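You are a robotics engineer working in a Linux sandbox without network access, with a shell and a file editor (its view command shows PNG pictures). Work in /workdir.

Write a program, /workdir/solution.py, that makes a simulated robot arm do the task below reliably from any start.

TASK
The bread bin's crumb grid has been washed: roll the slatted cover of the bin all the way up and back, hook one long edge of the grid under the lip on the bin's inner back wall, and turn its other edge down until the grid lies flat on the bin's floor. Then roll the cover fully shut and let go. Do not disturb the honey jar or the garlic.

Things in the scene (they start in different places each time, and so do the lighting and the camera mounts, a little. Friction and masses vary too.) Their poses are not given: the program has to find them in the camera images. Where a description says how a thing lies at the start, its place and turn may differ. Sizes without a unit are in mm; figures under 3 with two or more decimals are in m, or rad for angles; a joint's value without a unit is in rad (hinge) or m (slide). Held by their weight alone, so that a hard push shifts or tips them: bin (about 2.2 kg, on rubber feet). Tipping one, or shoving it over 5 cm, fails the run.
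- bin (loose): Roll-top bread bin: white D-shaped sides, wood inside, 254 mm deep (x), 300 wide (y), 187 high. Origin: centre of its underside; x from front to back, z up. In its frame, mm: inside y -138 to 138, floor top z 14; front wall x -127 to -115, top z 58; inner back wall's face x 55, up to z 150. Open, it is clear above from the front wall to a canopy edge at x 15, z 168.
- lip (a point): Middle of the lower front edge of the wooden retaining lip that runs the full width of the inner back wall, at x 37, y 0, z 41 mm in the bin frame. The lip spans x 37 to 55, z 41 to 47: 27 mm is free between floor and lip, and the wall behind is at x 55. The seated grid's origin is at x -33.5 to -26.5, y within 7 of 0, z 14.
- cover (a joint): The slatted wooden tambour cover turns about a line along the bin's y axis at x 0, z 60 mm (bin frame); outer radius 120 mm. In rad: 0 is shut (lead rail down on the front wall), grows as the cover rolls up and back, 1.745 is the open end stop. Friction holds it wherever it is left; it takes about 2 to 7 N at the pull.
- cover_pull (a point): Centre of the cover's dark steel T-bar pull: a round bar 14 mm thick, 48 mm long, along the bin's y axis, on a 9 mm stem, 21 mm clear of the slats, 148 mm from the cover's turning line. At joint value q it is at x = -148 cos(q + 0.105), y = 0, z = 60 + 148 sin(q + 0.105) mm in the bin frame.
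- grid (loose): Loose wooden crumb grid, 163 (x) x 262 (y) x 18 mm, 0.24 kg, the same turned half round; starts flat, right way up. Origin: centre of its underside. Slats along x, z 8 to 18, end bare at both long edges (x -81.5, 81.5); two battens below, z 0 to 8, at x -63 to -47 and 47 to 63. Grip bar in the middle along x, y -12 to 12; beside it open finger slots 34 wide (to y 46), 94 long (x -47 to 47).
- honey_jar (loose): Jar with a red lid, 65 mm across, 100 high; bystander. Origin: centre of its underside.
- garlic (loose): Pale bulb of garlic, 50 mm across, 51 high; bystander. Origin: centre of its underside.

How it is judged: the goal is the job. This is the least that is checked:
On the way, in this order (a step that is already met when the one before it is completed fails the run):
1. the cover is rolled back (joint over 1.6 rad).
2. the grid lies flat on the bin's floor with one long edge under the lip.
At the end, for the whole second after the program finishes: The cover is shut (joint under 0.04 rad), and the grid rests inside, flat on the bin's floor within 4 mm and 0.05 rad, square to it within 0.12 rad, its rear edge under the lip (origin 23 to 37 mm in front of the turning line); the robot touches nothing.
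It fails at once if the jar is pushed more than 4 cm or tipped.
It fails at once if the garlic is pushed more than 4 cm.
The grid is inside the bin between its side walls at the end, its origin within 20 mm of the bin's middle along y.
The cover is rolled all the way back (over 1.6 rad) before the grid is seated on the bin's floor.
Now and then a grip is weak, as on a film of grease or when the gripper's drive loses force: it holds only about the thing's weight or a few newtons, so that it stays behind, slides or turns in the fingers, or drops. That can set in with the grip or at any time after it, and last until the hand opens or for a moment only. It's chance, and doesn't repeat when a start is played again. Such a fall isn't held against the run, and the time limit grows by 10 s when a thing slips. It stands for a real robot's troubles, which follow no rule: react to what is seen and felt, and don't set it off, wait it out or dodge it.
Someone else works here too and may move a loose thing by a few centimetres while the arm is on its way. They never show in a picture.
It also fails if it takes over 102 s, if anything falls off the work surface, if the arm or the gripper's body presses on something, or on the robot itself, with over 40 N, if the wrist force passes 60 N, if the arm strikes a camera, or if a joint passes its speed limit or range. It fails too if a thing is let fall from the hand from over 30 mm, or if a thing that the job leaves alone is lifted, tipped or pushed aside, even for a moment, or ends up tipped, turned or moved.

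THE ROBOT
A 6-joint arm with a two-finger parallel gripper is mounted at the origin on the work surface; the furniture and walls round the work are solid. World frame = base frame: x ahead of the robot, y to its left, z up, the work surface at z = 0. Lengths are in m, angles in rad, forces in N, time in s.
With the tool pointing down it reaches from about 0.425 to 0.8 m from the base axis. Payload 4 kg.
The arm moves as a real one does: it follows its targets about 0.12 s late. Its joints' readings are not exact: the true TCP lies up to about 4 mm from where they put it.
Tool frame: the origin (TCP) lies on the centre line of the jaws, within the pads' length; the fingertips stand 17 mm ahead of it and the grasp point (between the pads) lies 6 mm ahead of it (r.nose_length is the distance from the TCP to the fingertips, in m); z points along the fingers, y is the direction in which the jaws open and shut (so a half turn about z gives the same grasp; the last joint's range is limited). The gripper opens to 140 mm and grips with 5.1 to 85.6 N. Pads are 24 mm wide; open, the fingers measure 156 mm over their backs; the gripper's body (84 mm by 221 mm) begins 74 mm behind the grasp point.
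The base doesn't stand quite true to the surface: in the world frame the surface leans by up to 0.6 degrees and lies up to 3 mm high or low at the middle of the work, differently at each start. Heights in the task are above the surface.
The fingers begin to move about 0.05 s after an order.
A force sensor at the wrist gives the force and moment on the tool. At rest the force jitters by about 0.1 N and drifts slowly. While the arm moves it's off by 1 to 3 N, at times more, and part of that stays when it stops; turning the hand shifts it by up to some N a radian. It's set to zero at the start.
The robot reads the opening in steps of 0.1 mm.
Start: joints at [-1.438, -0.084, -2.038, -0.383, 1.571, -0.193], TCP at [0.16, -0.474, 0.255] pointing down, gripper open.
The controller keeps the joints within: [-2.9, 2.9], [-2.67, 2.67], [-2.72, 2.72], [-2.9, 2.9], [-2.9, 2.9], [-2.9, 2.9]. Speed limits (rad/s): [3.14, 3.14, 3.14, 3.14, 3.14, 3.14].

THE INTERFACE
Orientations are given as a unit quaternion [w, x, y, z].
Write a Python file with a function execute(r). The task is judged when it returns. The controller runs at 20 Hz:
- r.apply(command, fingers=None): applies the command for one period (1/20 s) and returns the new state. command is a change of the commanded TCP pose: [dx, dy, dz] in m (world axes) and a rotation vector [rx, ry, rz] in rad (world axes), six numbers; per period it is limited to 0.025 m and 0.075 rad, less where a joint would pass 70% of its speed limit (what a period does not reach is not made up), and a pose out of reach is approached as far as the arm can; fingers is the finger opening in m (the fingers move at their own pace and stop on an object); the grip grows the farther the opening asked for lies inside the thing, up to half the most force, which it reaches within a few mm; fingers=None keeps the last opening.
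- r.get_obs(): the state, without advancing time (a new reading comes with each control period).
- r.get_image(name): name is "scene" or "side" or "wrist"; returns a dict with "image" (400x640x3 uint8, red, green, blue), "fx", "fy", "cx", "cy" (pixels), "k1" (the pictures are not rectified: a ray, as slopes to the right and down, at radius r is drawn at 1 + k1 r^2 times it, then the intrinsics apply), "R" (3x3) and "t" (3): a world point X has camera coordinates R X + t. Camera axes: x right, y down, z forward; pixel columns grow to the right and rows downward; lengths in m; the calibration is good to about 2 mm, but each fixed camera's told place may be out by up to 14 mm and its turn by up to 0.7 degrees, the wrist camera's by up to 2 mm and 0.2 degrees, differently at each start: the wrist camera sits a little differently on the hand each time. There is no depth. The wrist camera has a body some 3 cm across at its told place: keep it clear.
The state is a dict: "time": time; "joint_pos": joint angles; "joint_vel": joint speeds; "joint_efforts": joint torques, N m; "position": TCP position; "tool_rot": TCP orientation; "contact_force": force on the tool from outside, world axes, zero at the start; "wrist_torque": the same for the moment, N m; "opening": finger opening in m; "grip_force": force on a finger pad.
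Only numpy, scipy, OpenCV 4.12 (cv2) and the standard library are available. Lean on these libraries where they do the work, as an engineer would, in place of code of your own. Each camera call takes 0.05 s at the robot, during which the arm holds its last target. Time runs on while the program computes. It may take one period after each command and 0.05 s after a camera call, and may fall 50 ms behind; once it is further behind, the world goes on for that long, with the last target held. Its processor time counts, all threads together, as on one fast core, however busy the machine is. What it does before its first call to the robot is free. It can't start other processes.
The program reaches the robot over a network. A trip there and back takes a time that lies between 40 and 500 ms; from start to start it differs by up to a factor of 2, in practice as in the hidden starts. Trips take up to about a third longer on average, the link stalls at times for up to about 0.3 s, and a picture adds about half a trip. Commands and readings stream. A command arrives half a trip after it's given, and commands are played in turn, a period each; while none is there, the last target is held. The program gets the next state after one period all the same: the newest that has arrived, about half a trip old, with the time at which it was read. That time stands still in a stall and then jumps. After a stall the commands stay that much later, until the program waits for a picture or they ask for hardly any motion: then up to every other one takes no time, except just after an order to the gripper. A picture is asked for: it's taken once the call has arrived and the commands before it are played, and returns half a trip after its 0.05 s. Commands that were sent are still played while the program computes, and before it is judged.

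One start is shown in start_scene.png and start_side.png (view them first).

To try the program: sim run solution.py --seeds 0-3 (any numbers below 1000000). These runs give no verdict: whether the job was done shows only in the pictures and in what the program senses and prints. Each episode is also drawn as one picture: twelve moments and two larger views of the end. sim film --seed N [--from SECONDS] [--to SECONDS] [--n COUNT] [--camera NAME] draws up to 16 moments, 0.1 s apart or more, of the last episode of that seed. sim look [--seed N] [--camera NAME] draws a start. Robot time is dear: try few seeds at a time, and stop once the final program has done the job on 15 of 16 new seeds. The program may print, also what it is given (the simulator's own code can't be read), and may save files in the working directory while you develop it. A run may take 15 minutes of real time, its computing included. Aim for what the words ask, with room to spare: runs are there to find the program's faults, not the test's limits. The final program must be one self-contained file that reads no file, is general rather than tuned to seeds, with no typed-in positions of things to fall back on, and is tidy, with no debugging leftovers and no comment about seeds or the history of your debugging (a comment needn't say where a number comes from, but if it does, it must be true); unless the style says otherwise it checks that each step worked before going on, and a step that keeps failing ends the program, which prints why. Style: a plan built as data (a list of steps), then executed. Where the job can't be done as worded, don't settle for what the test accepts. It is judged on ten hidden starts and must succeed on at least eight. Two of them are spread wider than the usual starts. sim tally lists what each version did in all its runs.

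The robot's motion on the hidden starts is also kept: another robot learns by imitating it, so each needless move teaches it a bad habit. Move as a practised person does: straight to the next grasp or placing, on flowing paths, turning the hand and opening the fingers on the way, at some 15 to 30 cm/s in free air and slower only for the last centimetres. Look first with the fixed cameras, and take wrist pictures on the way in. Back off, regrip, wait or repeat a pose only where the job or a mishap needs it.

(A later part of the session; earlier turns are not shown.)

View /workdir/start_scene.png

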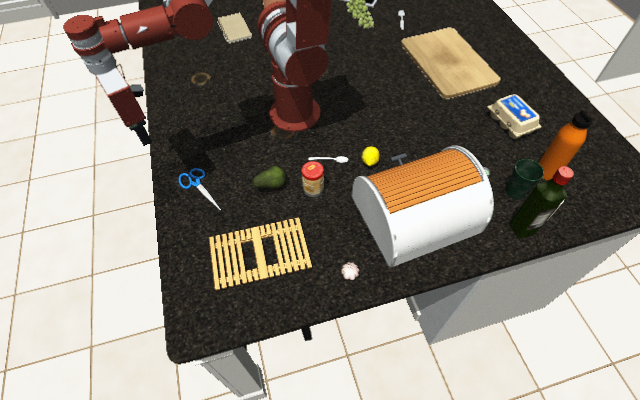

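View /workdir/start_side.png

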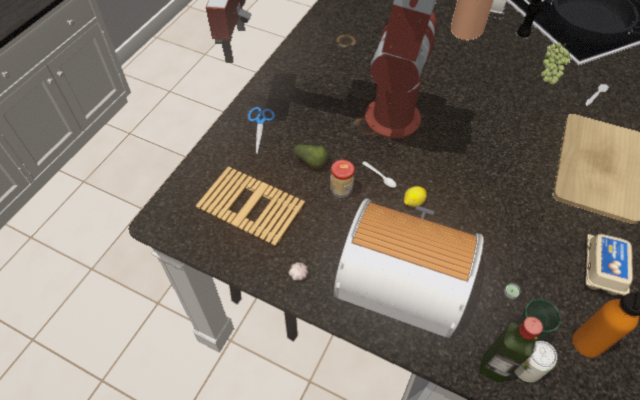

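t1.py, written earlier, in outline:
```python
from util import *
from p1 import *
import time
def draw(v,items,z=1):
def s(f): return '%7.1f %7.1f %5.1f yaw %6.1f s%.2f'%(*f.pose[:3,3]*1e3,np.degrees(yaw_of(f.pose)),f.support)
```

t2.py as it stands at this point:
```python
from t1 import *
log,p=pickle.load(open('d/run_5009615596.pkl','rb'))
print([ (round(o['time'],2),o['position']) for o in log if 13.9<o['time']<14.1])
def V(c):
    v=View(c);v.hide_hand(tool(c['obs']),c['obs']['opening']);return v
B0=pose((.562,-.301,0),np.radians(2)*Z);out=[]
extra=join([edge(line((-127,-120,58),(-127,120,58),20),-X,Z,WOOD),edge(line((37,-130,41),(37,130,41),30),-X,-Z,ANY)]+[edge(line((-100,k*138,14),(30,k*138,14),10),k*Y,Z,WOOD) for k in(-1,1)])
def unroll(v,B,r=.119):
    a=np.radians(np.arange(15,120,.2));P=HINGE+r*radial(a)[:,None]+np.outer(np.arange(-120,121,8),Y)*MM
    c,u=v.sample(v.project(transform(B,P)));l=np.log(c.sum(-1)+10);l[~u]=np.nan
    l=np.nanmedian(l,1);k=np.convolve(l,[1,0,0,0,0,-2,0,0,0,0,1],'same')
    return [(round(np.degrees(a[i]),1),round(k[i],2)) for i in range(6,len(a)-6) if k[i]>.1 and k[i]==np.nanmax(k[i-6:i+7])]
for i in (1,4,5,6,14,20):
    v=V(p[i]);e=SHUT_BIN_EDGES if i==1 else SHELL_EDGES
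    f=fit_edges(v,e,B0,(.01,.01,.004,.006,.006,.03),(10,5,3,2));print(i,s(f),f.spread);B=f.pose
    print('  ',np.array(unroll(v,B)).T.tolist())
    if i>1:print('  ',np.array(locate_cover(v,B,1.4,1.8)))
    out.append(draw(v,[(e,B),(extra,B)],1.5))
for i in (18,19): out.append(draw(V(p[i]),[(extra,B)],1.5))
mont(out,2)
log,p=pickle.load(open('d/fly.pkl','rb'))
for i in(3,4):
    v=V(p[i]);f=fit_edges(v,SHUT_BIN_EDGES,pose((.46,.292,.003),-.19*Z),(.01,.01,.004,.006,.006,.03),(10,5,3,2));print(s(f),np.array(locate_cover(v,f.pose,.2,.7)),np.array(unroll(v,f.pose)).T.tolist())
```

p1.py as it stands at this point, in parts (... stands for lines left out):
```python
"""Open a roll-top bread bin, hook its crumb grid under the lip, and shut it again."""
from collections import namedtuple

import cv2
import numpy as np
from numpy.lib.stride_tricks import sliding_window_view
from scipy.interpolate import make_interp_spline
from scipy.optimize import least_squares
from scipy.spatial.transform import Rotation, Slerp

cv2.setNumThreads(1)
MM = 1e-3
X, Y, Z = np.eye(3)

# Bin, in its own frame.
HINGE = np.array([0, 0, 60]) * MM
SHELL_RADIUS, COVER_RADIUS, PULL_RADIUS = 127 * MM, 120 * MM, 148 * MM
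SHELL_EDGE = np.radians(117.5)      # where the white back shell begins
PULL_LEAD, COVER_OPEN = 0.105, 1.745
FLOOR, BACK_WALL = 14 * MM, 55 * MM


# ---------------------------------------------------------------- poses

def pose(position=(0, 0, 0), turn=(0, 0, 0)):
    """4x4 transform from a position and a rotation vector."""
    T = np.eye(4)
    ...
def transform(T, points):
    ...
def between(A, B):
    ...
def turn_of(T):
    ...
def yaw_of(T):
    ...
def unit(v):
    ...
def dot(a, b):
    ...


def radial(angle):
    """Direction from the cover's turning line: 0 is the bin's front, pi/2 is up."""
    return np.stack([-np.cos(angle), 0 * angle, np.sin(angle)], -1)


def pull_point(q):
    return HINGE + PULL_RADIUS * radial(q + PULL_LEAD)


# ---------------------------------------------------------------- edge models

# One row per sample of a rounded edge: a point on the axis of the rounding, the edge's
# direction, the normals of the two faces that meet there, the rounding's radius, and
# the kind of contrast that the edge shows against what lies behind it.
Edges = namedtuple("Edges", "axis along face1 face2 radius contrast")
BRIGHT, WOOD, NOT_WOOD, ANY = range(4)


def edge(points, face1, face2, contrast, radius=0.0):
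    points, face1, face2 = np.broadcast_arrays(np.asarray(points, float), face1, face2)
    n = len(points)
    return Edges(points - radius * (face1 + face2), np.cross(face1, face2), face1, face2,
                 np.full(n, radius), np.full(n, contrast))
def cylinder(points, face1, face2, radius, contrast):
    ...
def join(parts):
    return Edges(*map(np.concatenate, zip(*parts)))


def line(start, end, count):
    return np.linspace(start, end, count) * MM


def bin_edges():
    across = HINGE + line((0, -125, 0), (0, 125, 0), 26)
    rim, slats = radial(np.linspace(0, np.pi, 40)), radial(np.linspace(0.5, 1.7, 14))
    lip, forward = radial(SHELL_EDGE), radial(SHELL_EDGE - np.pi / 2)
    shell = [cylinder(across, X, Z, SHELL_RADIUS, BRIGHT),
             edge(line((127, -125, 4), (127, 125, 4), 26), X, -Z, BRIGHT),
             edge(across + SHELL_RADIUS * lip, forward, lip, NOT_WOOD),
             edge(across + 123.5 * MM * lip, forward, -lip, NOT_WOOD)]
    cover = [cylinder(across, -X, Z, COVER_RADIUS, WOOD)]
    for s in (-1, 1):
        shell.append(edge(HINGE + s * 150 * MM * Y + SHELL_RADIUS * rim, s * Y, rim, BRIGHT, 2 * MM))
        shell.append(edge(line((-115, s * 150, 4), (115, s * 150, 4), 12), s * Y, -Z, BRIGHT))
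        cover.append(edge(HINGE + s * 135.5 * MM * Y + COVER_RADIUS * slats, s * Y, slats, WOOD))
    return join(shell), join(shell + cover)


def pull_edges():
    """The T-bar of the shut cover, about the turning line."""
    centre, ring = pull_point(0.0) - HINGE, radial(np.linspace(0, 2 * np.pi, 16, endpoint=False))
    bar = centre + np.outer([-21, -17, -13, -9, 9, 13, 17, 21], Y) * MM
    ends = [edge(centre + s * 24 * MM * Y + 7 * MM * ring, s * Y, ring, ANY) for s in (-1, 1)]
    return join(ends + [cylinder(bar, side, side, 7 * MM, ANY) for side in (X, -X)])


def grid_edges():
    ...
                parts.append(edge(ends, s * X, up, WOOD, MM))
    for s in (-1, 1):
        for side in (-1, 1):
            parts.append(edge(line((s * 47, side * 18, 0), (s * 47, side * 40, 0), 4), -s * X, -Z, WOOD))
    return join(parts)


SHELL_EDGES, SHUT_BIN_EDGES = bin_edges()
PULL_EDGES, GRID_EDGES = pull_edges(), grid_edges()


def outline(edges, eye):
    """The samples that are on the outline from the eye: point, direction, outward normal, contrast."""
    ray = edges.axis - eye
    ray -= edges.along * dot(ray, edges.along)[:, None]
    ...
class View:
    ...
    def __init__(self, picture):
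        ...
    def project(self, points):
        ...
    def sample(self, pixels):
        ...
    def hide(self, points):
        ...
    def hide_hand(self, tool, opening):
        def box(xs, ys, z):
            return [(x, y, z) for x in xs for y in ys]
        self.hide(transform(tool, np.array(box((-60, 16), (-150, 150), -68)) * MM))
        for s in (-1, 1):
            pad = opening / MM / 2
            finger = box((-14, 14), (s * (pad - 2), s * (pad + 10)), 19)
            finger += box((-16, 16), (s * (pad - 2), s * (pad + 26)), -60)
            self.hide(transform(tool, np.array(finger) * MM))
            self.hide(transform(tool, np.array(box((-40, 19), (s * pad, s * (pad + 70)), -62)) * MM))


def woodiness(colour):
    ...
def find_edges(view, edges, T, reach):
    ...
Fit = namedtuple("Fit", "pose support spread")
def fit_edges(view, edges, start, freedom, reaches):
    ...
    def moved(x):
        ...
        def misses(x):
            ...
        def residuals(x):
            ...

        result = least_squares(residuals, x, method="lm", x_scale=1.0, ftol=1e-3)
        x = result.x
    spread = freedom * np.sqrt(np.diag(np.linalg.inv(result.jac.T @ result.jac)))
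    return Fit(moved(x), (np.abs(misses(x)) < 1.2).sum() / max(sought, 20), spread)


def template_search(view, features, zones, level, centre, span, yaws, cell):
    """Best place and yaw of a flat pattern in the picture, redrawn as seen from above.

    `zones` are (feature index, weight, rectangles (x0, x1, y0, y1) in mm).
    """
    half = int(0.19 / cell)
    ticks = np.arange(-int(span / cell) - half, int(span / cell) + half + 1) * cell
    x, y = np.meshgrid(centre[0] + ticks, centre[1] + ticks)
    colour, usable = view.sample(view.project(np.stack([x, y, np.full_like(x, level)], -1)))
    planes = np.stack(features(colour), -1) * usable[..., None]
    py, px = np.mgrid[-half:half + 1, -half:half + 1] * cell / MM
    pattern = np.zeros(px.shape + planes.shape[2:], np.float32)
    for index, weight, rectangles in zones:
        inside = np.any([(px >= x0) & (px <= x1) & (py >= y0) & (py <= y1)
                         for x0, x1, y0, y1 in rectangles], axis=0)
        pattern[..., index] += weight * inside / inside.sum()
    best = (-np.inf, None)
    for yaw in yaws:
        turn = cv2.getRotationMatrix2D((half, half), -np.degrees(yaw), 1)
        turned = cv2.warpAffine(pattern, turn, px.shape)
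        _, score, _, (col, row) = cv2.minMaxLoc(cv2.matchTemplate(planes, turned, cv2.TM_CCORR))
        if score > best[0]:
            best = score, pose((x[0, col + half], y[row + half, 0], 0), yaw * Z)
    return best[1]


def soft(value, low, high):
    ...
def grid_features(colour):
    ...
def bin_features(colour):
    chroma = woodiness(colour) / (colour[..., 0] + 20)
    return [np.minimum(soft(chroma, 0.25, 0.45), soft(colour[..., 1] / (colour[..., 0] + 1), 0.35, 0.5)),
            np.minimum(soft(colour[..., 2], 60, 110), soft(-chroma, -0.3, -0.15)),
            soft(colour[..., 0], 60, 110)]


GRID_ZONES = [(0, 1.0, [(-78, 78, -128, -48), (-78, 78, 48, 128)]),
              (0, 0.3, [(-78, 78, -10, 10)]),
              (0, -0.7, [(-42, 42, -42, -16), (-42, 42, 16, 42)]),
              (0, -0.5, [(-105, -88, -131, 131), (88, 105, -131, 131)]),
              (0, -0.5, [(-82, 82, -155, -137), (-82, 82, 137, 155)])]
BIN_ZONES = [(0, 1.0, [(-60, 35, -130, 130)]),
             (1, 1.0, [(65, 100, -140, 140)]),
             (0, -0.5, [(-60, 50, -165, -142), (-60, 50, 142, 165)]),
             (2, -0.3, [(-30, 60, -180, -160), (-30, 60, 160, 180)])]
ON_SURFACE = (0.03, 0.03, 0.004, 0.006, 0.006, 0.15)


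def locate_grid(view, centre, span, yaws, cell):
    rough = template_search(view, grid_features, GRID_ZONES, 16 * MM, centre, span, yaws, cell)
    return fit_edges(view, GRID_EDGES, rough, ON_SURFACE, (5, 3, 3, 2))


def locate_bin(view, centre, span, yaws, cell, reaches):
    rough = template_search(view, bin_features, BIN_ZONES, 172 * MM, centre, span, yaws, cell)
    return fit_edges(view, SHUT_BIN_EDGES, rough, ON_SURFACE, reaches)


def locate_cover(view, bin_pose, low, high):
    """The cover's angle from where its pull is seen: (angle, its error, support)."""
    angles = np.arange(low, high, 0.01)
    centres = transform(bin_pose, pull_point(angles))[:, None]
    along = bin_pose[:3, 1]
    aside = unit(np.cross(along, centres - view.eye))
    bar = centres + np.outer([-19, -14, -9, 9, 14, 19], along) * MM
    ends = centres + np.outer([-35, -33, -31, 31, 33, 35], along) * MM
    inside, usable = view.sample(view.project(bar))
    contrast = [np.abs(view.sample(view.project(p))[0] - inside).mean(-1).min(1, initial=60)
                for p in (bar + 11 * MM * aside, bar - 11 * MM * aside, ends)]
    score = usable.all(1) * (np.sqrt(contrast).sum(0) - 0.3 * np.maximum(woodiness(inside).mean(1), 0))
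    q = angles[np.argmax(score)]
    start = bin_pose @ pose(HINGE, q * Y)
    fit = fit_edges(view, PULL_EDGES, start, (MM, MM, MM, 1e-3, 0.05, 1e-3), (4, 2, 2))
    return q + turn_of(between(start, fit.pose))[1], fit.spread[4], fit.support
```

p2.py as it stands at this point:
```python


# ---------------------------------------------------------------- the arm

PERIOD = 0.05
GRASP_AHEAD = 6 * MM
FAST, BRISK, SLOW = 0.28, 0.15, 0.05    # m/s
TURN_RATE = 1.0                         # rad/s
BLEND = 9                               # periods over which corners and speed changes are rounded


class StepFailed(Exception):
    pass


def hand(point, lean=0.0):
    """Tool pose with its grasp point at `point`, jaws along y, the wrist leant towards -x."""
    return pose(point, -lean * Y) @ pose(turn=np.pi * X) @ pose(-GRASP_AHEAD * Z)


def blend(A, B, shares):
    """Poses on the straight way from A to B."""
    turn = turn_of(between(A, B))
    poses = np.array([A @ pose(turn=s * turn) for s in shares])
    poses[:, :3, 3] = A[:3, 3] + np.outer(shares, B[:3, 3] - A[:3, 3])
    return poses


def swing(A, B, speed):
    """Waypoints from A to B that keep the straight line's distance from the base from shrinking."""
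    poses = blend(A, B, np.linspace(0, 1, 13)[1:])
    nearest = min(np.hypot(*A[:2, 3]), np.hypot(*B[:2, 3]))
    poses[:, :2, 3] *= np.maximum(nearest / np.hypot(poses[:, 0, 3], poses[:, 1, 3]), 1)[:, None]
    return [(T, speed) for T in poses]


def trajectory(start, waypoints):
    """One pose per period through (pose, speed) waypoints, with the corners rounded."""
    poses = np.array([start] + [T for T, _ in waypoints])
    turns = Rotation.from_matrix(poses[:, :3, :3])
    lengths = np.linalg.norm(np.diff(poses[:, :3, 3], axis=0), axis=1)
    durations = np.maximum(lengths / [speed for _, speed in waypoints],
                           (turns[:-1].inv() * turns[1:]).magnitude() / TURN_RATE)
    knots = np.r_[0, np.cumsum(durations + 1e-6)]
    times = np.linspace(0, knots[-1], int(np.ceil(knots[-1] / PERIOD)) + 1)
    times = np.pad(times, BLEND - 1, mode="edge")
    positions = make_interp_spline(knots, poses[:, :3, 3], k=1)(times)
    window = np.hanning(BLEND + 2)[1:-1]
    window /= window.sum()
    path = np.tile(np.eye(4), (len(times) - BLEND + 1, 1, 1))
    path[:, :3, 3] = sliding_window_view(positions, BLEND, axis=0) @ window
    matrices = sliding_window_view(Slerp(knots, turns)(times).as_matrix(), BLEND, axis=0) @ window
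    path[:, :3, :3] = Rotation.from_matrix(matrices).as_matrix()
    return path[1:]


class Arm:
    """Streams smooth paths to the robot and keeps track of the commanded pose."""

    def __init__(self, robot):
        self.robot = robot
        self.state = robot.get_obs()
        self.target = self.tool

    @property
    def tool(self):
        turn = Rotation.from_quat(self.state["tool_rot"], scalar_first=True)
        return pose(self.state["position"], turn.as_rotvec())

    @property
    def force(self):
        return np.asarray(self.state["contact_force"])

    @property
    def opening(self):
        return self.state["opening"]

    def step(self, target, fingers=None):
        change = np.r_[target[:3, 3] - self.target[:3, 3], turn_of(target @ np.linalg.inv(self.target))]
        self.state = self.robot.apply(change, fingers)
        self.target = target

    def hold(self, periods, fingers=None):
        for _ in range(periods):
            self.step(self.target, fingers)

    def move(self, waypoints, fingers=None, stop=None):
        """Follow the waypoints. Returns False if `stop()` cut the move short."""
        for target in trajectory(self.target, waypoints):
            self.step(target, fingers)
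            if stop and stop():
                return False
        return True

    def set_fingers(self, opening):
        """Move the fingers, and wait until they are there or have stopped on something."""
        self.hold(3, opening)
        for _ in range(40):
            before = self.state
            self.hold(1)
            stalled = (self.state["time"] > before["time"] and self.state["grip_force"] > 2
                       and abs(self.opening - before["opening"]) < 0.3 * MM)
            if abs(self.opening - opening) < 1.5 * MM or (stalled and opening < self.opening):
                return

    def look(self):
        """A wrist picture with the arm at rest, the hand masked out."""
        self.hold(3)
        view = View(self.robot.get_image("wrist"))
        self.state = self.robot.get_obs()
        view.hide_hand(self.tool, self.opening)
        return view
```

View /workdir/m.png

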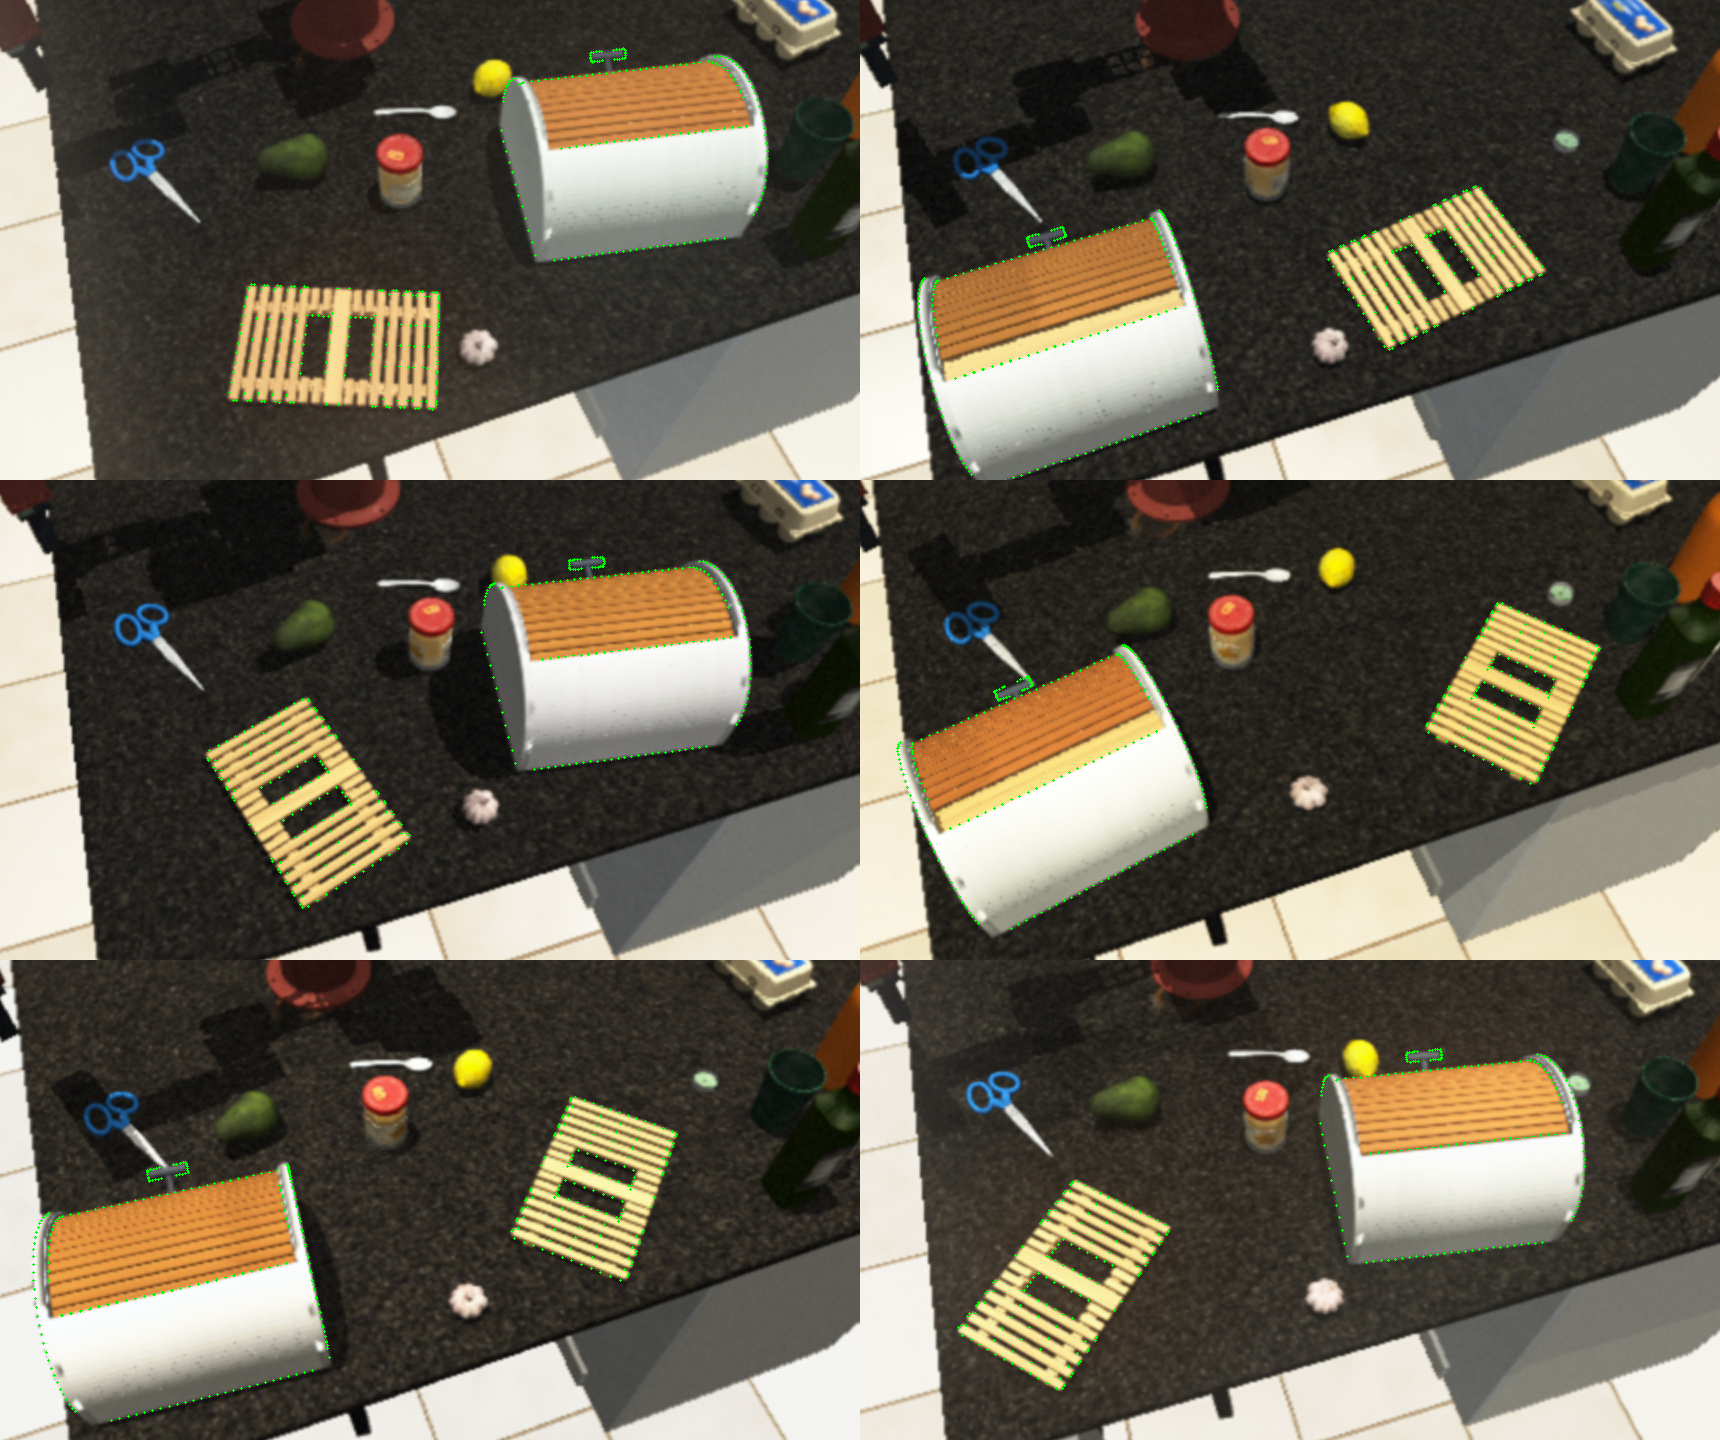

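```bash
cd /workdir; python3 t2.py >/dev/null 2>&1
```

View /workdir/m.png

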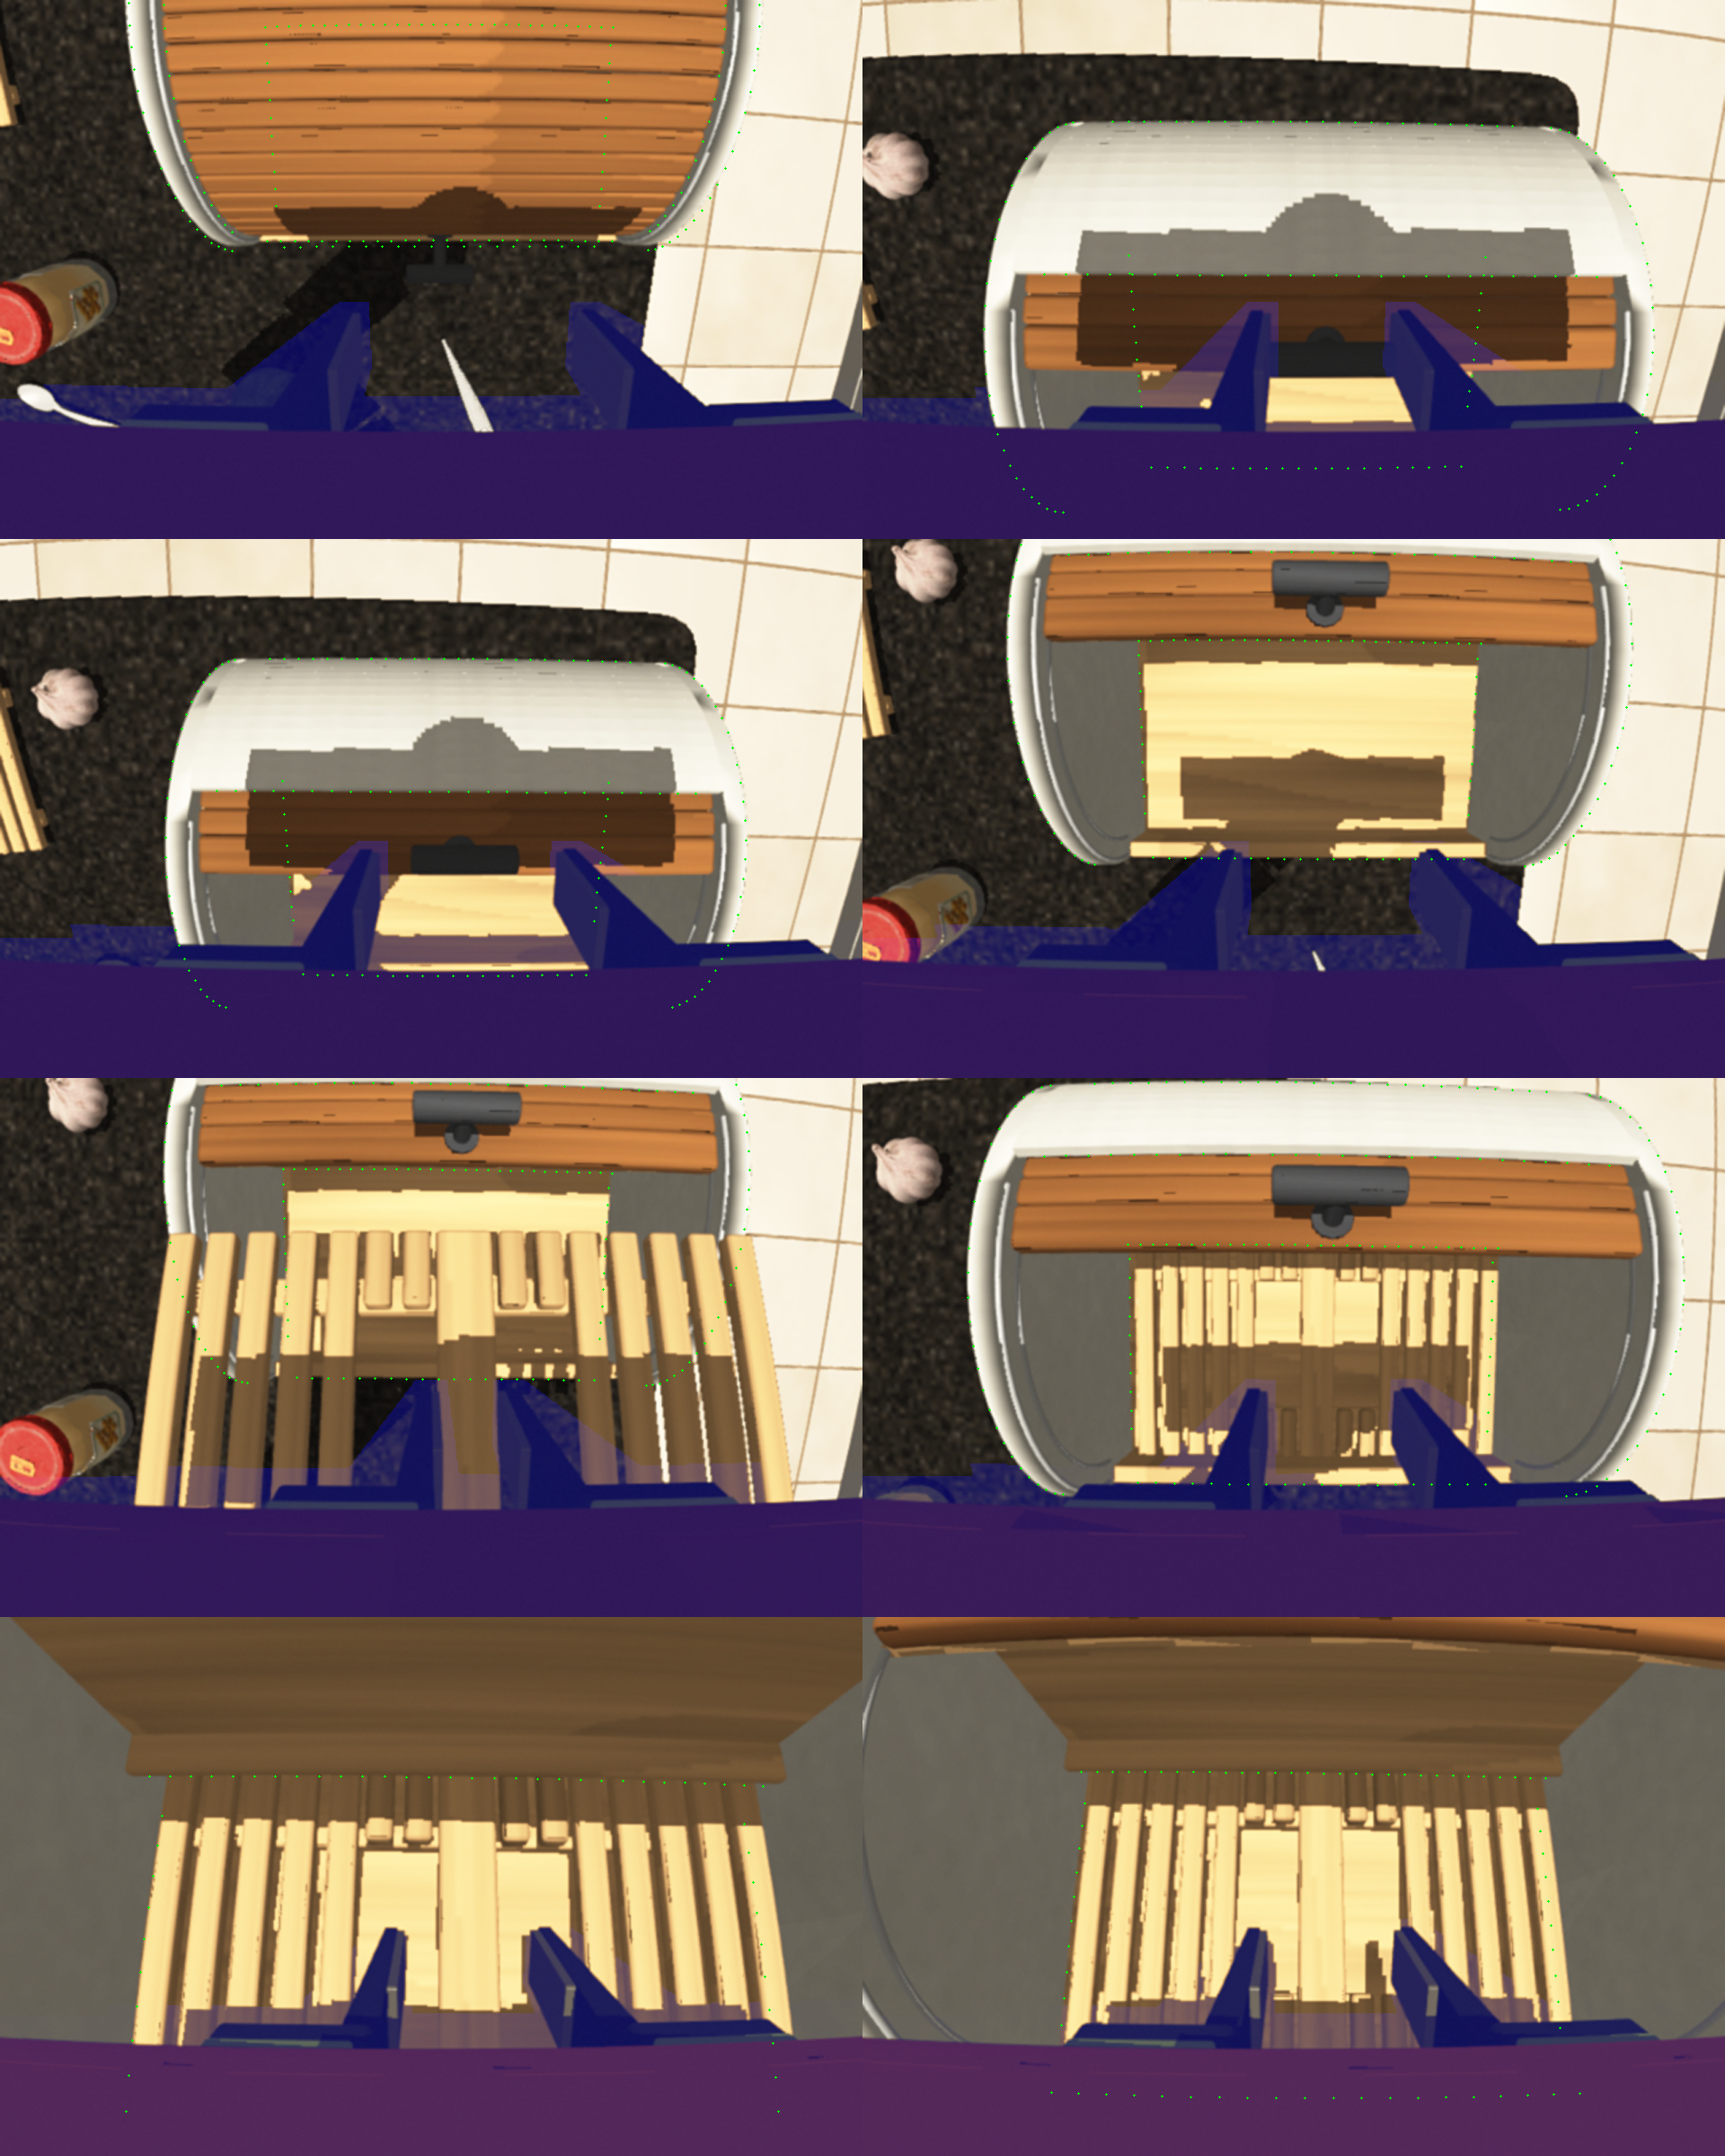

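```bash
cd /workdir; cat > t3.py <<'E'
from t1 import *
log,p=pickle.load(open('d/run_5009615596.pkl','rb'))
t=np.array([o['time'] for o in log]);C=np.cumsum([o['cmd'][:3] for o in log],0)+[.16,-.474,.255]
for c in p[1:]:
    o=c['obs'];i=np.searchsorted(t,o['time']-.1)-1
    if c['name']=='wrist':
        T=tool(o);v=View(c);print(round(o['time'],2),(o['position']-C[i])*1e3,np.linalg.norm(o['joint_vel']).round(3),transform(np.linalg.inv(T),v.eye)*1e3)
def V(c):
    v=View(c);v.hide_hand(tool(c['obs']),c['obs']['opening']);return v
B=pose((.5657,-.2987,-.0025),np.radians(1.8)*Z)
for i in range(15,21):
  v=V(p[i]);print(i)
  for dx,th in((0,0),(-.006,0.06),(.006,-.06)):
    G=B@pose((-.03,0,.014)) if i>16 else tool(p[i]['obs'])@np.linalg.inv(pose((-.005,0,.019),-.5*Y)@pose(turn=np.pi*X)@pose((0,0,-.006)))
    f=fit_edges(v,GRID_EDGES,G@pose((dx,0,0),th*Y),(.005,.005,.005,.03,.1,.03),(8,5,3,2));D=between(B,f.pose);print('  ',D[:3,3]*1e3,np.degrees(turn_of(D)),round(f.support,2))
log,p=pickle.load(open('d/fly.pkl','rb'));B=pose((.4602,.2921,.0047),np.radians(-11)*Z)
for q in(.38,.41,.44,.47,.5):print(q,[View(p[i]).project(transform(B,pull_point(q)+np.outer([-.024,.024],Y))).ravel() for i in (3,4)])
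print(p[3]['image'][294:314,325].sum(1),p[4]['image'][304:324,350].sum(1))
E
python3 t3.py
```

```text
2.32 [-0.8449  0.2358  0.2222] 0.005 [  75.4369  -16.8922 -164.0973]
3.86 [-0.0603 -0.0705  1.0484] 0.008 [  75.6618  -16.8352 -164.6497]
5.28 [-0.2501 -0.0878  0.8792] 0.004 [  75.5261  -16.8052 -164.4733]
8.62 [ 1.3269 -0.1738  3.5199] 0.004 [  75.4081  -16.8923 -164.4817]
10.11 [-0.6073  0.2283 -0.0311] 0.003 [  75.4697  -16.9025 -164.0921]
11.73 [-0.2014  0.1151  0.9543] 0.005 [  75.6999  -16.7907 -164.7953]
23.36 [-1.5286  0.2409 -0.025 ] 0.016 [  74.8381  -17.0208 -164.2747]
25.09 [-0.2952  0.165   0.8038] 0.005 [  75.5414  -16.8459 -164.4444]
26.8 [-0.8055  0.0755 -0.2352] 0.005 [  75.4978  -16.8766 -164.4595]
30.14 [-0.2284  1.2942  0.2341] 0.011 [  75.3716  -17.0839 -164.403 ]
32.52 [-0.2664 -0.0453  0.9442] 0.004 [  75.5408  -16.8481 -164.5025]
34.6 [-0.2906  0.0659  0.7699] 0.007 [  75.5621  -16.9374 -164.3917]
36.03 [ 0.575  -0.3782  1.8522] 0.005 [  75.5854  -16.6799 -164.3437]
36.83 [-0.5623 -0.1073  0.5157] 0.003 [  75.5674  -16.911  -164.4689]
38.11 [-0.5041  0.2011  0.2612] 0.004 [  75.5139  -16.8562 -164.4454]
39.58 [-1.2033  0.5884 -0.3857] 0.015 [  75.1253  -17.1192 -163.8392]
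15
   [-64.9395  -2.4487  83.2909] [-0.4291 21.8001  0.2867] 0.78
   [-64.9541  -2.4837  83.3008] [-0.4068 21.8017  0.2999] 0.77
   [-59.3552  -2.4865  81.0988] [-0.4055 22.1335  0.2931] 0.45
16
   [-35.9029  -2.2119  34.4635] [-0.4567 16.0577  0.189 ] 0.4
   [-35.9129  -2.2175  34.486 ] [-0.4523 16.0949  0.1945] 0.4
   [-26.2666  -2.1605  31.7104] [-0.4809 15.8028  0.1017] 0.39
17
   [-28.0488  -3.2189  15.0769] [ 0.0662 -0.3932  0.0198] 0.44
   [-35.404   -3.2866  15.1154] [ 0.1199 -0.2759  0.0622] 0.43
   [-28.018   -3.222   15.0643] [ 0.0645 -0.4133  0.0227] 0.44
18
   [-27.94    -2.939   14.4342] [ 0.2772 -0.4003 -0.0647] 0.49
   [-31.6069  -3.0019  14.4424] [ 0.3198 -0.3292 -0.0366] 0.47
   [-27.9088  -2.9357  14.4248] [ 0.276  -0.4228 -0.0693] 0.49
19
   [-28.2231  -2.6155  16.9347] [ 1.1135 -0.3911 -0.0363] 0.48
   [-34.9796  -2.6508  16.8797] [ 1.1867 -0.2373  0.026 ] 0.47
   [-28.1818  -2.5986  16.9217] [ 1.0949 -0.4023 -0.0426] 0.48
20
   [-32.5556  -3.0575  17.3036] [ 1.2919  0.4407 -0.4522] 0.36
   [-34.4674  -3.1278  16.5569] [ 0.9367 -0.8276  0.0563] 0.34
   [-27.7428  -2.7643  22.2664] [ 3.6047 -0.9951  0.3809] 0.36
0.38 [array([359.0575, 301.8876, 313.3569, 302.785 ]), array([398.9527, 316.8466, 337.3651, 318.4515])]
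0.41 [array([359.5155, 301.9764, 313.286 , 302.8855]), array([400.119 , 316.1423, 337.6218, 317.775 ])]
0.44 [array([359.9786, 301.9341, 313.2115, 302.8548]), array([401.3015, 315.2363, 337.8795, 316.8963])]
0.47 [array([360.4465, 301.756 , 313.1336, 302.6885]), array([402.499 , 314.1206, 338.1377, 315.8075])]
0.5 [array([360.9187, 301.4376, 313.0521, 302.3819]), array([403.7103, 312.7876, 338.3961, 314.5007])]
[100  95 101 120 145 182 219 248 275 303 333 342 332 309 290 276 208 133 120 118] [ 94  77  67  57  64  70 101 137 162 193 215 236 256 278 295 315 332 330 319 305]
```

```bash
cd /workdir; python3 - <<'E'
s=open('p1.py').read()
a=s.index('def bin_edges');b=s.index('def pull_edges')
s=s[:a]+'''def bin_edges(q):
    """The bin with its cover at about angle q."""
    across = HINGE + line((0, -125, 0), (0, 125, 0), 26)
    rim = radial(np.linspace(0, np.pi, 40))
    slats = radial(np.linspace(max(q + 0.05, 0.5), min(q + 1.7, SHELL_EDGE - 0.05), 12))
    out, forward = radial(SHELL_EDGE), radial(SHELL_EDGE - np.pi / 2)
    parts = [cylinder(across, X, Z, SHELL_RADIUS, BRIGHT),
             edge(line((127, -125, 4), (127, 125, 4), 26), X, -Z, BRIGHT),
             edge(across + SHELL_RADIUS * out, forward, out, NOT_WOOD),
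             edge(across + 123.5 * MM * out, forward, -out, NOT_WOOD)]
    for s in (-1, 1):
        parts += [edge(HINGE + s * 150 * MM * Y + SHELL_RADIUS * rim, s * Y, rim, BRIGHT, 2 * MM),
                  edge(line((-115, s * 150, 4), (115, s * 150, 4), 12), s * Y, -Z, BRIGHT),
                  edge(HINGE + s * 135.5 * MM * Y + COVER_RADIUS * slats, s * Y, slats, WOOD)]
    return join(parts)


'''+s[b:]
s=s.replace("SHELL_EDGES, SHUT_BIN_EDGES = bin_edges()\n","")
s=s.replace("FLOOR, BACK_WALL = 14 * MM, 55 * MM\n","""FIRST_GROOVE, SLAT_PITCH = np.radians([9.7, 6.65])      # grooves between the cover's slats
SEAT = np.array([-30, 0, 14]) * MM  # the seated grid's origin

# Grid, in its own frame.
REAR_EDGE = np.array([81.5, 0, 18]) * MM
GRIP_POINT = np.array([-1, 0, 18.5]) * MM
GRIP_LEAN = np.radians(28)          # keeps hand and camera clear of the canopy while hooking
BAR_WIDTH, PULL_WIDTH = 24 * MM, 48 * MM
""")
s=s.replace("box((-60, 16), (-150, 150), -68)","box((-60, 14), (-150, 150), -68)")
a=s.index('def template_search');b=s.index('def soft(')
s=s[:a]+'''def best_fit(view, edges, starts, freedom, reaches, good):
    """The best of the fits from several starts; the first that is `good` ends the search."""
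    best = Fit(None, -1.0, None)
    for start in starts:
        best = max(best, fit_edges(view, edges, start, freedom, reaches), key=lambda f: f.support)
        if best.support >= good:
            break
    return best


def template_search(view, features, zones, plane, level, span, yaws, cell):
    """Best pose of a flat pattern that lies `level` above `plane`, within `span` of its origin.

    `zones` are (feature index, weight, rectangles (x0, x1, y0, y1) in mm).
    """
    half = int(0.19 / cell)
    ticks = np.arange(-int(span / cell) - half, int(span / cell) + half + 1) * cell
    x, y = np.meshgrid(ticks, ticks)
    colour, usable = view.sample(view.project(transform(plane, np.stack([x, y, 0 * x + level], -1))))
    planes = np.stack(features(colour), -1) * usable[..., None]
    py, px = np.mgrid[-half:half + 1, -half:half + 1] * cell / MM
    pattern = np.zeros(px.shape + planes.shape[2:], np.float32)
    for index, weight, rectangles in zones:
        inside = np.any([(px >= x0) & (px <= x1) & (py >= y0) & (py <= y1)
                         for x0, x1, y0, y1 in rectangles], axis=0)
        pattern[..., index] += weight * inside / inside.sum()
    best = (-np.inf, None)
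    for yaw in yaws:
        turned = cv2.warpAffine(pattern, cv2.getRotationMatrix2D((half, half), -yaw, 1), px.shape)
        _, score, _, (col, row) = cv2.minMaxLoc(cv2.matchTemplate(planes, turned, cv2.TM_CCORR))
        if score > best[0]:
            best = score, pose((ticks[col + half], ticks[row + half], 0), np.radians(yaw) * Z)
    return plane @ best[1]


'''+s[b:]
a=s.index('ON_SURFACE =');b=s.index('def locate_cover')
s=s[:a]+'''ON_SURFACE = (0.03, 0.03, 0.004, 0.006, 0.006, 0.15)
ANY_WAY = (0.02, 0.02, 0.02, 0.15, 0.15, 0.15)
IN_HAND = (0.006, 0.003, 0.006, 0.04, 0.15, 0.04)
WORK_AREA = pose((0.5, 0, 0))       # searched half a metre each way


def grid_on_surface(view, near, span, yaws, cell):
    """The grid lying flat or, failing that, propped up on something."""
    def rough(plane, span):
        return template_search(view, grid_features, GRID_ZONES, plane, 16 * MM, span, yaws, cell)

    start = rough(near, span)
    flat = fit_edges(view, GRID_EDGES, start, ON_SURFACE, (5, 3, 3, 2))
    if flat.support > 0.7:
        return flat
    tilts = [(0.0, 0.0)] + [(t, d) for t in (0.25, 0.55) for d in np.arange(8) * np.pi / 4]
    planes = [pose(start[:3, 3] + 0.1 * np.sin(t) * Z, t * np.array([np.cos(d), np.sin(d), 0]))
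              @ pose(turn=yaw_of(near) * Z) for t, d in tilts]
    tilted = best_fit(view, GRID_EDGES, (rough(p, 0.06) for p in planes), ANY_WAY, (8, 5, 3, 3, 2), 0.85)
    return tilted if tilted.support > flat.support + 0.1 else flat


def grid_in_bin(view, bin_pose):
    """The grid on the bin's floor, or leaning on its front wall or its lip."""
    rests = [(52, 32, 0), (52, 48, 7)] + [(x, 25, np.degrees(np.arctan2(44, x + 115)))
                                          for x in range(45, -50, -10)]
    starts = [bin_pose @ pose(y * Y) @ grid_at(*rest) for y in (0, -5 * MM, 5 * MM) for rest in rests]
    return best_fit(view, GRID_EDGES, starts, (0.006, 0.005, 0.005, 0.03, 0.08, 0.03), (6, 4, 3, 2), 0.9)


def bin_from_afar(view, q):
    start = template_search(view, bin_features, BIN_ZONES, WORK_AREA, 172 * MM, 0.5, range(-90, 91, 10), 0.012)
    return fit_edges(view, bin_edges(q), start, ON_SURFACE, (10, 6, 3, 2))


def bin_near(view, near, q):
    """The bin close to where it was last seen, or a few centimetres off."""
    def starts():
        yield near
        yield template_search(view, bin_features, BIN_ZONES, near, 172 * MM, 0.07, range(-20, 21, 4), 0.006)
        for x, y in product((0, -0.025, 0.025), repeat=2):
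            yield near @ pose((x, y, 0))

    return best_fit(view, bin_edges(q), starts(), ON_SURFACE, (20, 10, 5, 3, 2), 0.65)


'''+s[b:]
s=s.replace("def locate_cover(","def cover_from_pull(")
s+='''

def cover_from_grooves(view, bin_pose, rough):
    """Sharpen a rough cover angle, to within half a slat, by the grooves between the slats."""
    angles = np.arange(0.6, SHELL_EDGE - 0.04, 0.002)
    points = HINGE + 119 * MM * radial(angles)[:, None] + line((0, -120, 0), (0, 120, 0), 31)
    colour, usable = view.sample(view.project(transform(bin_pose, points)))
    light = np.log(colour.sum(-1) + 10)
    depth = np.minimum(light[:-20], light[20:]) - light[10:-10]
    depth = (np.clip(depth, 0, 0.3) * usable[10:-10]).mean(1)
    candidates = rough + np.linspace(-0.5, 0.5, 59) * SLAT_PITCH
    grooves = candidates[:, None] + FIRST_GROOVE + SLAT_PITCH * np.arange(14)
    score = np.interp(grooves, angles[10:-10], depth, left=0, right=0).sum(1)
    return candidates[np.argmax(score)] if score.max() > 0.05 else rough
'''
s=s.replace('''def pull_point(q):
    return HINGE + PULL_RADIUS * radial(q + PULL_LEAD)
''','''def pull_point(q):
    return HINGE + PULL_RADIUS * radial(q + PULL_LEAD)


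def grid_at(x, z, tilt):
    """Grid pose in the bin: top rear edge at (x, z) mm, front edge raised by `tilt` degrees."""
    return pose((x * MM, 0, z * MM), np.radians(tilt) * Y) @ pose(-REAR_EDGE)


def level(T):
    """The pose on the work surface below T."""
    return pose((*T[:2, 3], 0), yaw_of(T) * Z)
''').replace("from collections import namedtuple\n","from collections import namedtuple\nfrom functools import partial\nfrom itertools import product\n")
s=s.replace("plane, level, span","plane, height, span").replace("`level` above","`height` above").replace("0 * x + level","0 * x + height")
open('p1.py','w').write(s)

s=open('p2.py').read()
a=s.index('def swing');b=s.index('def trajectory')
s=s[:a]+'''def swing(A, B):
    """Poses from A to B that bend round the base where the straight way would pass nearer."""
    poses = blend(A, B, np.linspace(0, 1, 17)[1:])
    nearest = min(np.hypot(*A[:2, 3]), np.hypot(*B[:2, 3]))
    poses[:, :2, 3] *= np.maximum(nearest / np.hypot(poses[:, 0, 3], poses[:, 1, 3]), 1)[:, None]
    return poses


'''+s[b:]
s=s.replace("        self.target = self.tool\n","        self.target = self.tool\n        self.rests = 0\n")
a=s.index('    def move(');b=s.index('    def set_fingers')
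s=s[:a]+'''    def move(self, waypoints, fingers=None, limit=15.0, holding=None, give=None):
        """Follow the waypoints; stop and fail on a knock or when the thing held is lost.

        `limit` is the change of force that counts as a knock, `holding` the width of the
        thing held, and `give(force)` a velocity by which the path yields.
        """
        start_force, shift = self.force, np.zeros(3)
        for target in trajectory(self.target, waypoints):
            self.step(pose(shift) @ target, fingers)
            push = self.force - start_force
            if holding and not self.holds(holding):
                raise StepFailed("it slipped out of the fingers")
            if np.linalg.norm(push) > limit:
                self.relax()
                raise StepFailed(f"the hand met a force of {np.linalg.norm(push):.0f} N")
            if give:
                shift += give(push) * PERIOD

    def relax(self):
        """Take the target back to where the hand was stopped."""
        stopped = self.tool
        count = int(np.linalg.norm(stopped[:3, 3] - self.target[:3, 3]) / 0.012) + 2
        for target in blend(self.target, stopped, np.arange(1, count + 1) / count):
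            self.step(target)

    def holds(self, width):
        return abs(self.opening - width) < 5 * MM

    def grip(self, width):
        self.set_fingers(width - 12 * MM)
        if not self.holds(width):
            raise StepFailed(f"the fingers closed to {self.opening / MM:.0f} mm, not {width / MM:.0f}")

'''+s[b:]
a=s.index('    def look(')
s=s[:a]+'''    def look(self, free=True):
        """A wrist picture with the arm at rest, the hand masked out.

        An arm that is free of contact also shows where its commanded pose really is.
        """
        self.hold(3)
        view = View(self.robot.get_image("wrist"))
        self.state = self.robot.get_obs()
        view.hide_hand(self.tool, self.opening)
        if free:
            adrift = np.linalg.norm(self.tool[:3, 3] - self.target[:3, 3]) > 3 * MM
            self.rests = 1 if adrift else self.rests + 1
            self.target = blend(self.target, self.tool, [1 / self.rests])[0]
        return view

    def fixed_views(self):
        return [View(self.robot.get_image(name)) for name in ("scene", "side")]
'''
open('p2.py','w').write(s)
E
cat > p3.py <<'E'


# ---------------------------------------------------------------- the job

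PULL_OPENING, SLOT_OPENING = 0.085, 0.05
GRIP = hand(GRIP_POINT, GRIP_LEAN)                      # tool in the grid's frame
OVER_SHUT_BIN = hand((-0.09, 0, 0.27), np.radians(14))  # tool in the bin's frame
OVER_OPEN_BIN = hand((-0.05, 0, 0.22), np.radians(12))
# The grid's way into the bin, as arguments of grid_at, each with its speed.
HOVER = (-10, 228, 13)
HOOK_PATH = [((0, 150, 19), BRISK), ((23, 68, 21), BRISK), ((26, 32, 21), 0.08), ((52, 30.5, 16), SLOW)]
LAY_PATH = [((52, 31, 11), 0.06), ((52, 31.5, 5), 0.06), ((51.5, 32, 0), 0.03)]


class Job:
    """The arm, and what is known about the things."""

    def __init__(self, robot):
        self.arm = Arm(robot)
        self.bin = None         # pose of the bin
        self.cover = 0.0        # angle of the cover
        self.grid = None        # pose of the grid where it lies
        self.free_spot = None   # where on the surface the grid was first picked up
        self.held = None        # pose of the grid in the tool's frame

    def in_bin(self, T):
        x, y, _ = between(self.bin, T)[:3, 3]
        return -0.15 < x < 0.1 and abs(y) < 0.1

    def travel(self, goal, clear_height):
        """Waypoints to `goal` that keep the tool at `clear_height` while it is near the bin."""
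        start = self.arm.target
        lifted = start.copy()
        lifted[2, 3] = max(start[2, 3], min(clear_height - 0.1, goal[2, 3]))
        poses = swing(lifted, goal)
        beyond = np.abs(transform(np.linalg.inv(self.bin), poses[:, :3, 3])[:, 1]) - 0.31
        poses[:-1, 2, 3] = np.maximum(poses[:, 2, 3], clear_height - 1.2 * np.maximum(beyond, 0))[:-1]
        return [(T, FAST) for T in [lifted, *poses]]

    def refit_bin(self, view):
        fit = bin_near(view, self.bin, self.cover)
        report("bin", fit)
        if fit.support < 0.45:
            raise StepFailed("the bin is not where it was")
        self.bin = fit.pose

    def carrying(self, path):
        """Tool waypoints that take the held grid along a path in the bin."""
        return [(self.bin @ grid_at(*place) @ np.linalg.inv(self.held), speed) for place, speed in path]


def report(name, fit):
    print("   ", name, (fit.pose[:3, 3] / MM).round(1), np.degrees(turn_of(fit.pose)).round(1), round(fit.support, 2))


def agreed(fits, name):
    """The pose that the fixed cameras' fits agree on."""
    for f in fits: report(name, f)
    best, other = sorted(fits, key=lambda fit: -fit.support)
    if best.support < 0.45:
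        raise StepFailed(f"the {name} is not to be seen")
    T = best.pose.copy()
    if other.support > 0.45 and np.linalg.norm(other.pose[:3, 3] - T[:3, 3]) < 0.06:
        T[:3, 3] = (T[:3, 3] + other.pose[:3, 3]) / 2
    return T


def pull_angle(sightings, low, high):
    """Mean cover angle over the (view, bin pose) pairs that show the pull."""
    q, error, support = np.array([cover_from_pull(*sighting, low, high) for sighting in sightings]).T
    print("    pull", q.round(3), error.round(3), support.round(2))
    good = (support > 0.4) & (np.abs(q - q[np.argmax(support)]) < 0.12)
    if not good.any():
        raise StepFailed("the cover's pull is not to be seen")
    return np.average(q[good], weights=1 / error[good] ** 2)


def grid_from_afar(views):
    return agreed([grid_on_surface(v, WORK_AREA, 0.5, range(0, 180, 6), 0.007) for v in views], "grid")


def survey(job):
    views = job.arm.fixed_views()
    bins = [bin_from_afar(view, job.cover) for view in views]
    job.bin = level(agreed(bins, "bin"))
    job.cover = pull_angle([(view, fit.pose) for view, fit in zip(views, bins)], -0.05, 1.0)
    job.grid = level(grid_from_afar(views))


def sight_cover(job):
    arm = job.arm
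    arm.move(job.travel(job.bin @ OVER_SHUT_BIN, 0.25), PULL_OPENING)
    view = arm.look()
    job.refit_bin(view)
    job.cover = cover_from_grooves(view, job.bin, job.cover)
    print("    cover", job.cover)


def refind_cover(job):
    """Let go of the pull, rise, and see where the cover stands."""
    arm = job.arm
    arm.set_fingers(PULL_OPENING)
    above = job.bin @ OVER_SHUT_BIN
    arm.move([(pose(0.04 * Z) @ arm.target, BRISK), (above, FAST)], limit=30)
    view = arm.look()
    job.refit_bin(view)
    sightings = [(view, job.bin)] + [(v, bin_near(v, job.bin, job.cover).pose) for v in arm.fixed_views()]
    job.cover = cover_from_grooves(view, job.bin, pull_angle(sightings, -0.05, COVER_OPEN + 0.05))
    print("    cover", job.cover)


def grip_pull(job):
    arm, pull = job.arm, pull_point(job.cover)
    # The open fingers pass either side of the bar, coming from wherever the hand is.
    way = unit(between(job.bin, arm.target)[:3, 3] - pull) if job.cover > 1.2 else unit(Z - 0.1 * X)
    path = [(0.03, BRISK), (0.0, 0.07)] if job.cover > 1.2 else [(0.09, FAST), (0.025, BRISK), (0.0, 0.07)]
    arm.move([(job.bin @ hand(pull + d * way), speed) for d, speed in path], PULL_OPENING)
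    arm.grip(PULL_WIDTH)


def roll_cover(job, goal):
    """Take the pull along its arc, yielding to any force that is not along the arc."""
    arm = job.arm

    def give(push):
        from_hinge = between(job.bin, arm.tool @ pose(GRASP_AHEAD * Z))[:3, 3] - HINGE
        job.cover = np.arctan2(from_hinge[2], -from_hinge[0]) - PULL_LEAD
        axes = np.array([radial(job.cover + PULL_LEAD), Y]) @ job.bin[:3, :3].T
        force = axes @ push
        return 0.8 * MM * (force - np.clip(force, -1.5, 1.5)) @ axes

    angles = np.linspace(job.cover, goal, 30)[1:]
    arm.move([(job.bin @ hand(pull_point(q)), SLOW if abs(q - goal) < 0.1 else BRISK) for q in angles],
             limit=25, holding=PULL_WIDTH, give=give)
    arm.hold(2)
    job.cover = np.clip(goal, 0, COVER_OPEN)


def let_go_open(job):
    arm = job.arm
    arm.set_fingers(PULL_OPENING)
    view = arm.look(free=False)
    job.refit_bin(view)
    job.cover = cover_from_grooves(view, job.bin, pull_angle([(view, job.bin)], 1.3, COVER_OPEN + 0.05))
    print("    cover", job.cover)
    if job.cover < COVER_OPEN - 0.06:
        raise StepFailed(f"the cover stands at {job.cover:.2f} rad")


def let_go_shut(job):
    refind_cover(job)
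    if job.cover > 0.025:
        raise StepFailed(f"the cover stands at {job.cover:.3f} rad")


def facing_out(job, grid):
    """The grid's pose, or its half turn: whichever needs less turning of the hand."""
    heading = job.bin[:2, 0] + unit(grid[:2, 3])
    return grid if grid[:2, 0] @ heading > 0 else grid @ pose(turn=np.pi * Z)


def sight_grid(job):
    arm = job.arm
    if job.in_bin(job.grid):
        return
    near = facing_out(job, job.grid)
    above = pose(0.11 * Z) @ near @ pose(-0.015 * X) @ GRIP
    if job.in_bin(arm.target):
        arm.move([(pose(0.035 * Z) @ arm.target, BRISK)] and job.travel(above, 0.25), None)
    else:
        arm.move([(T, FAST) for T in swing(arm.target, above)], SLOT_OPENING)
    fit = grid_on_surface(arm.look(), level(near), 0.08, range(-30, 31, 3), 0.004)
    report("grid", fit)
    if fit.support < 0.55:
        raise StepFailed("the grid is not where it was")
    job.grid = fit.pose
E
echo
```

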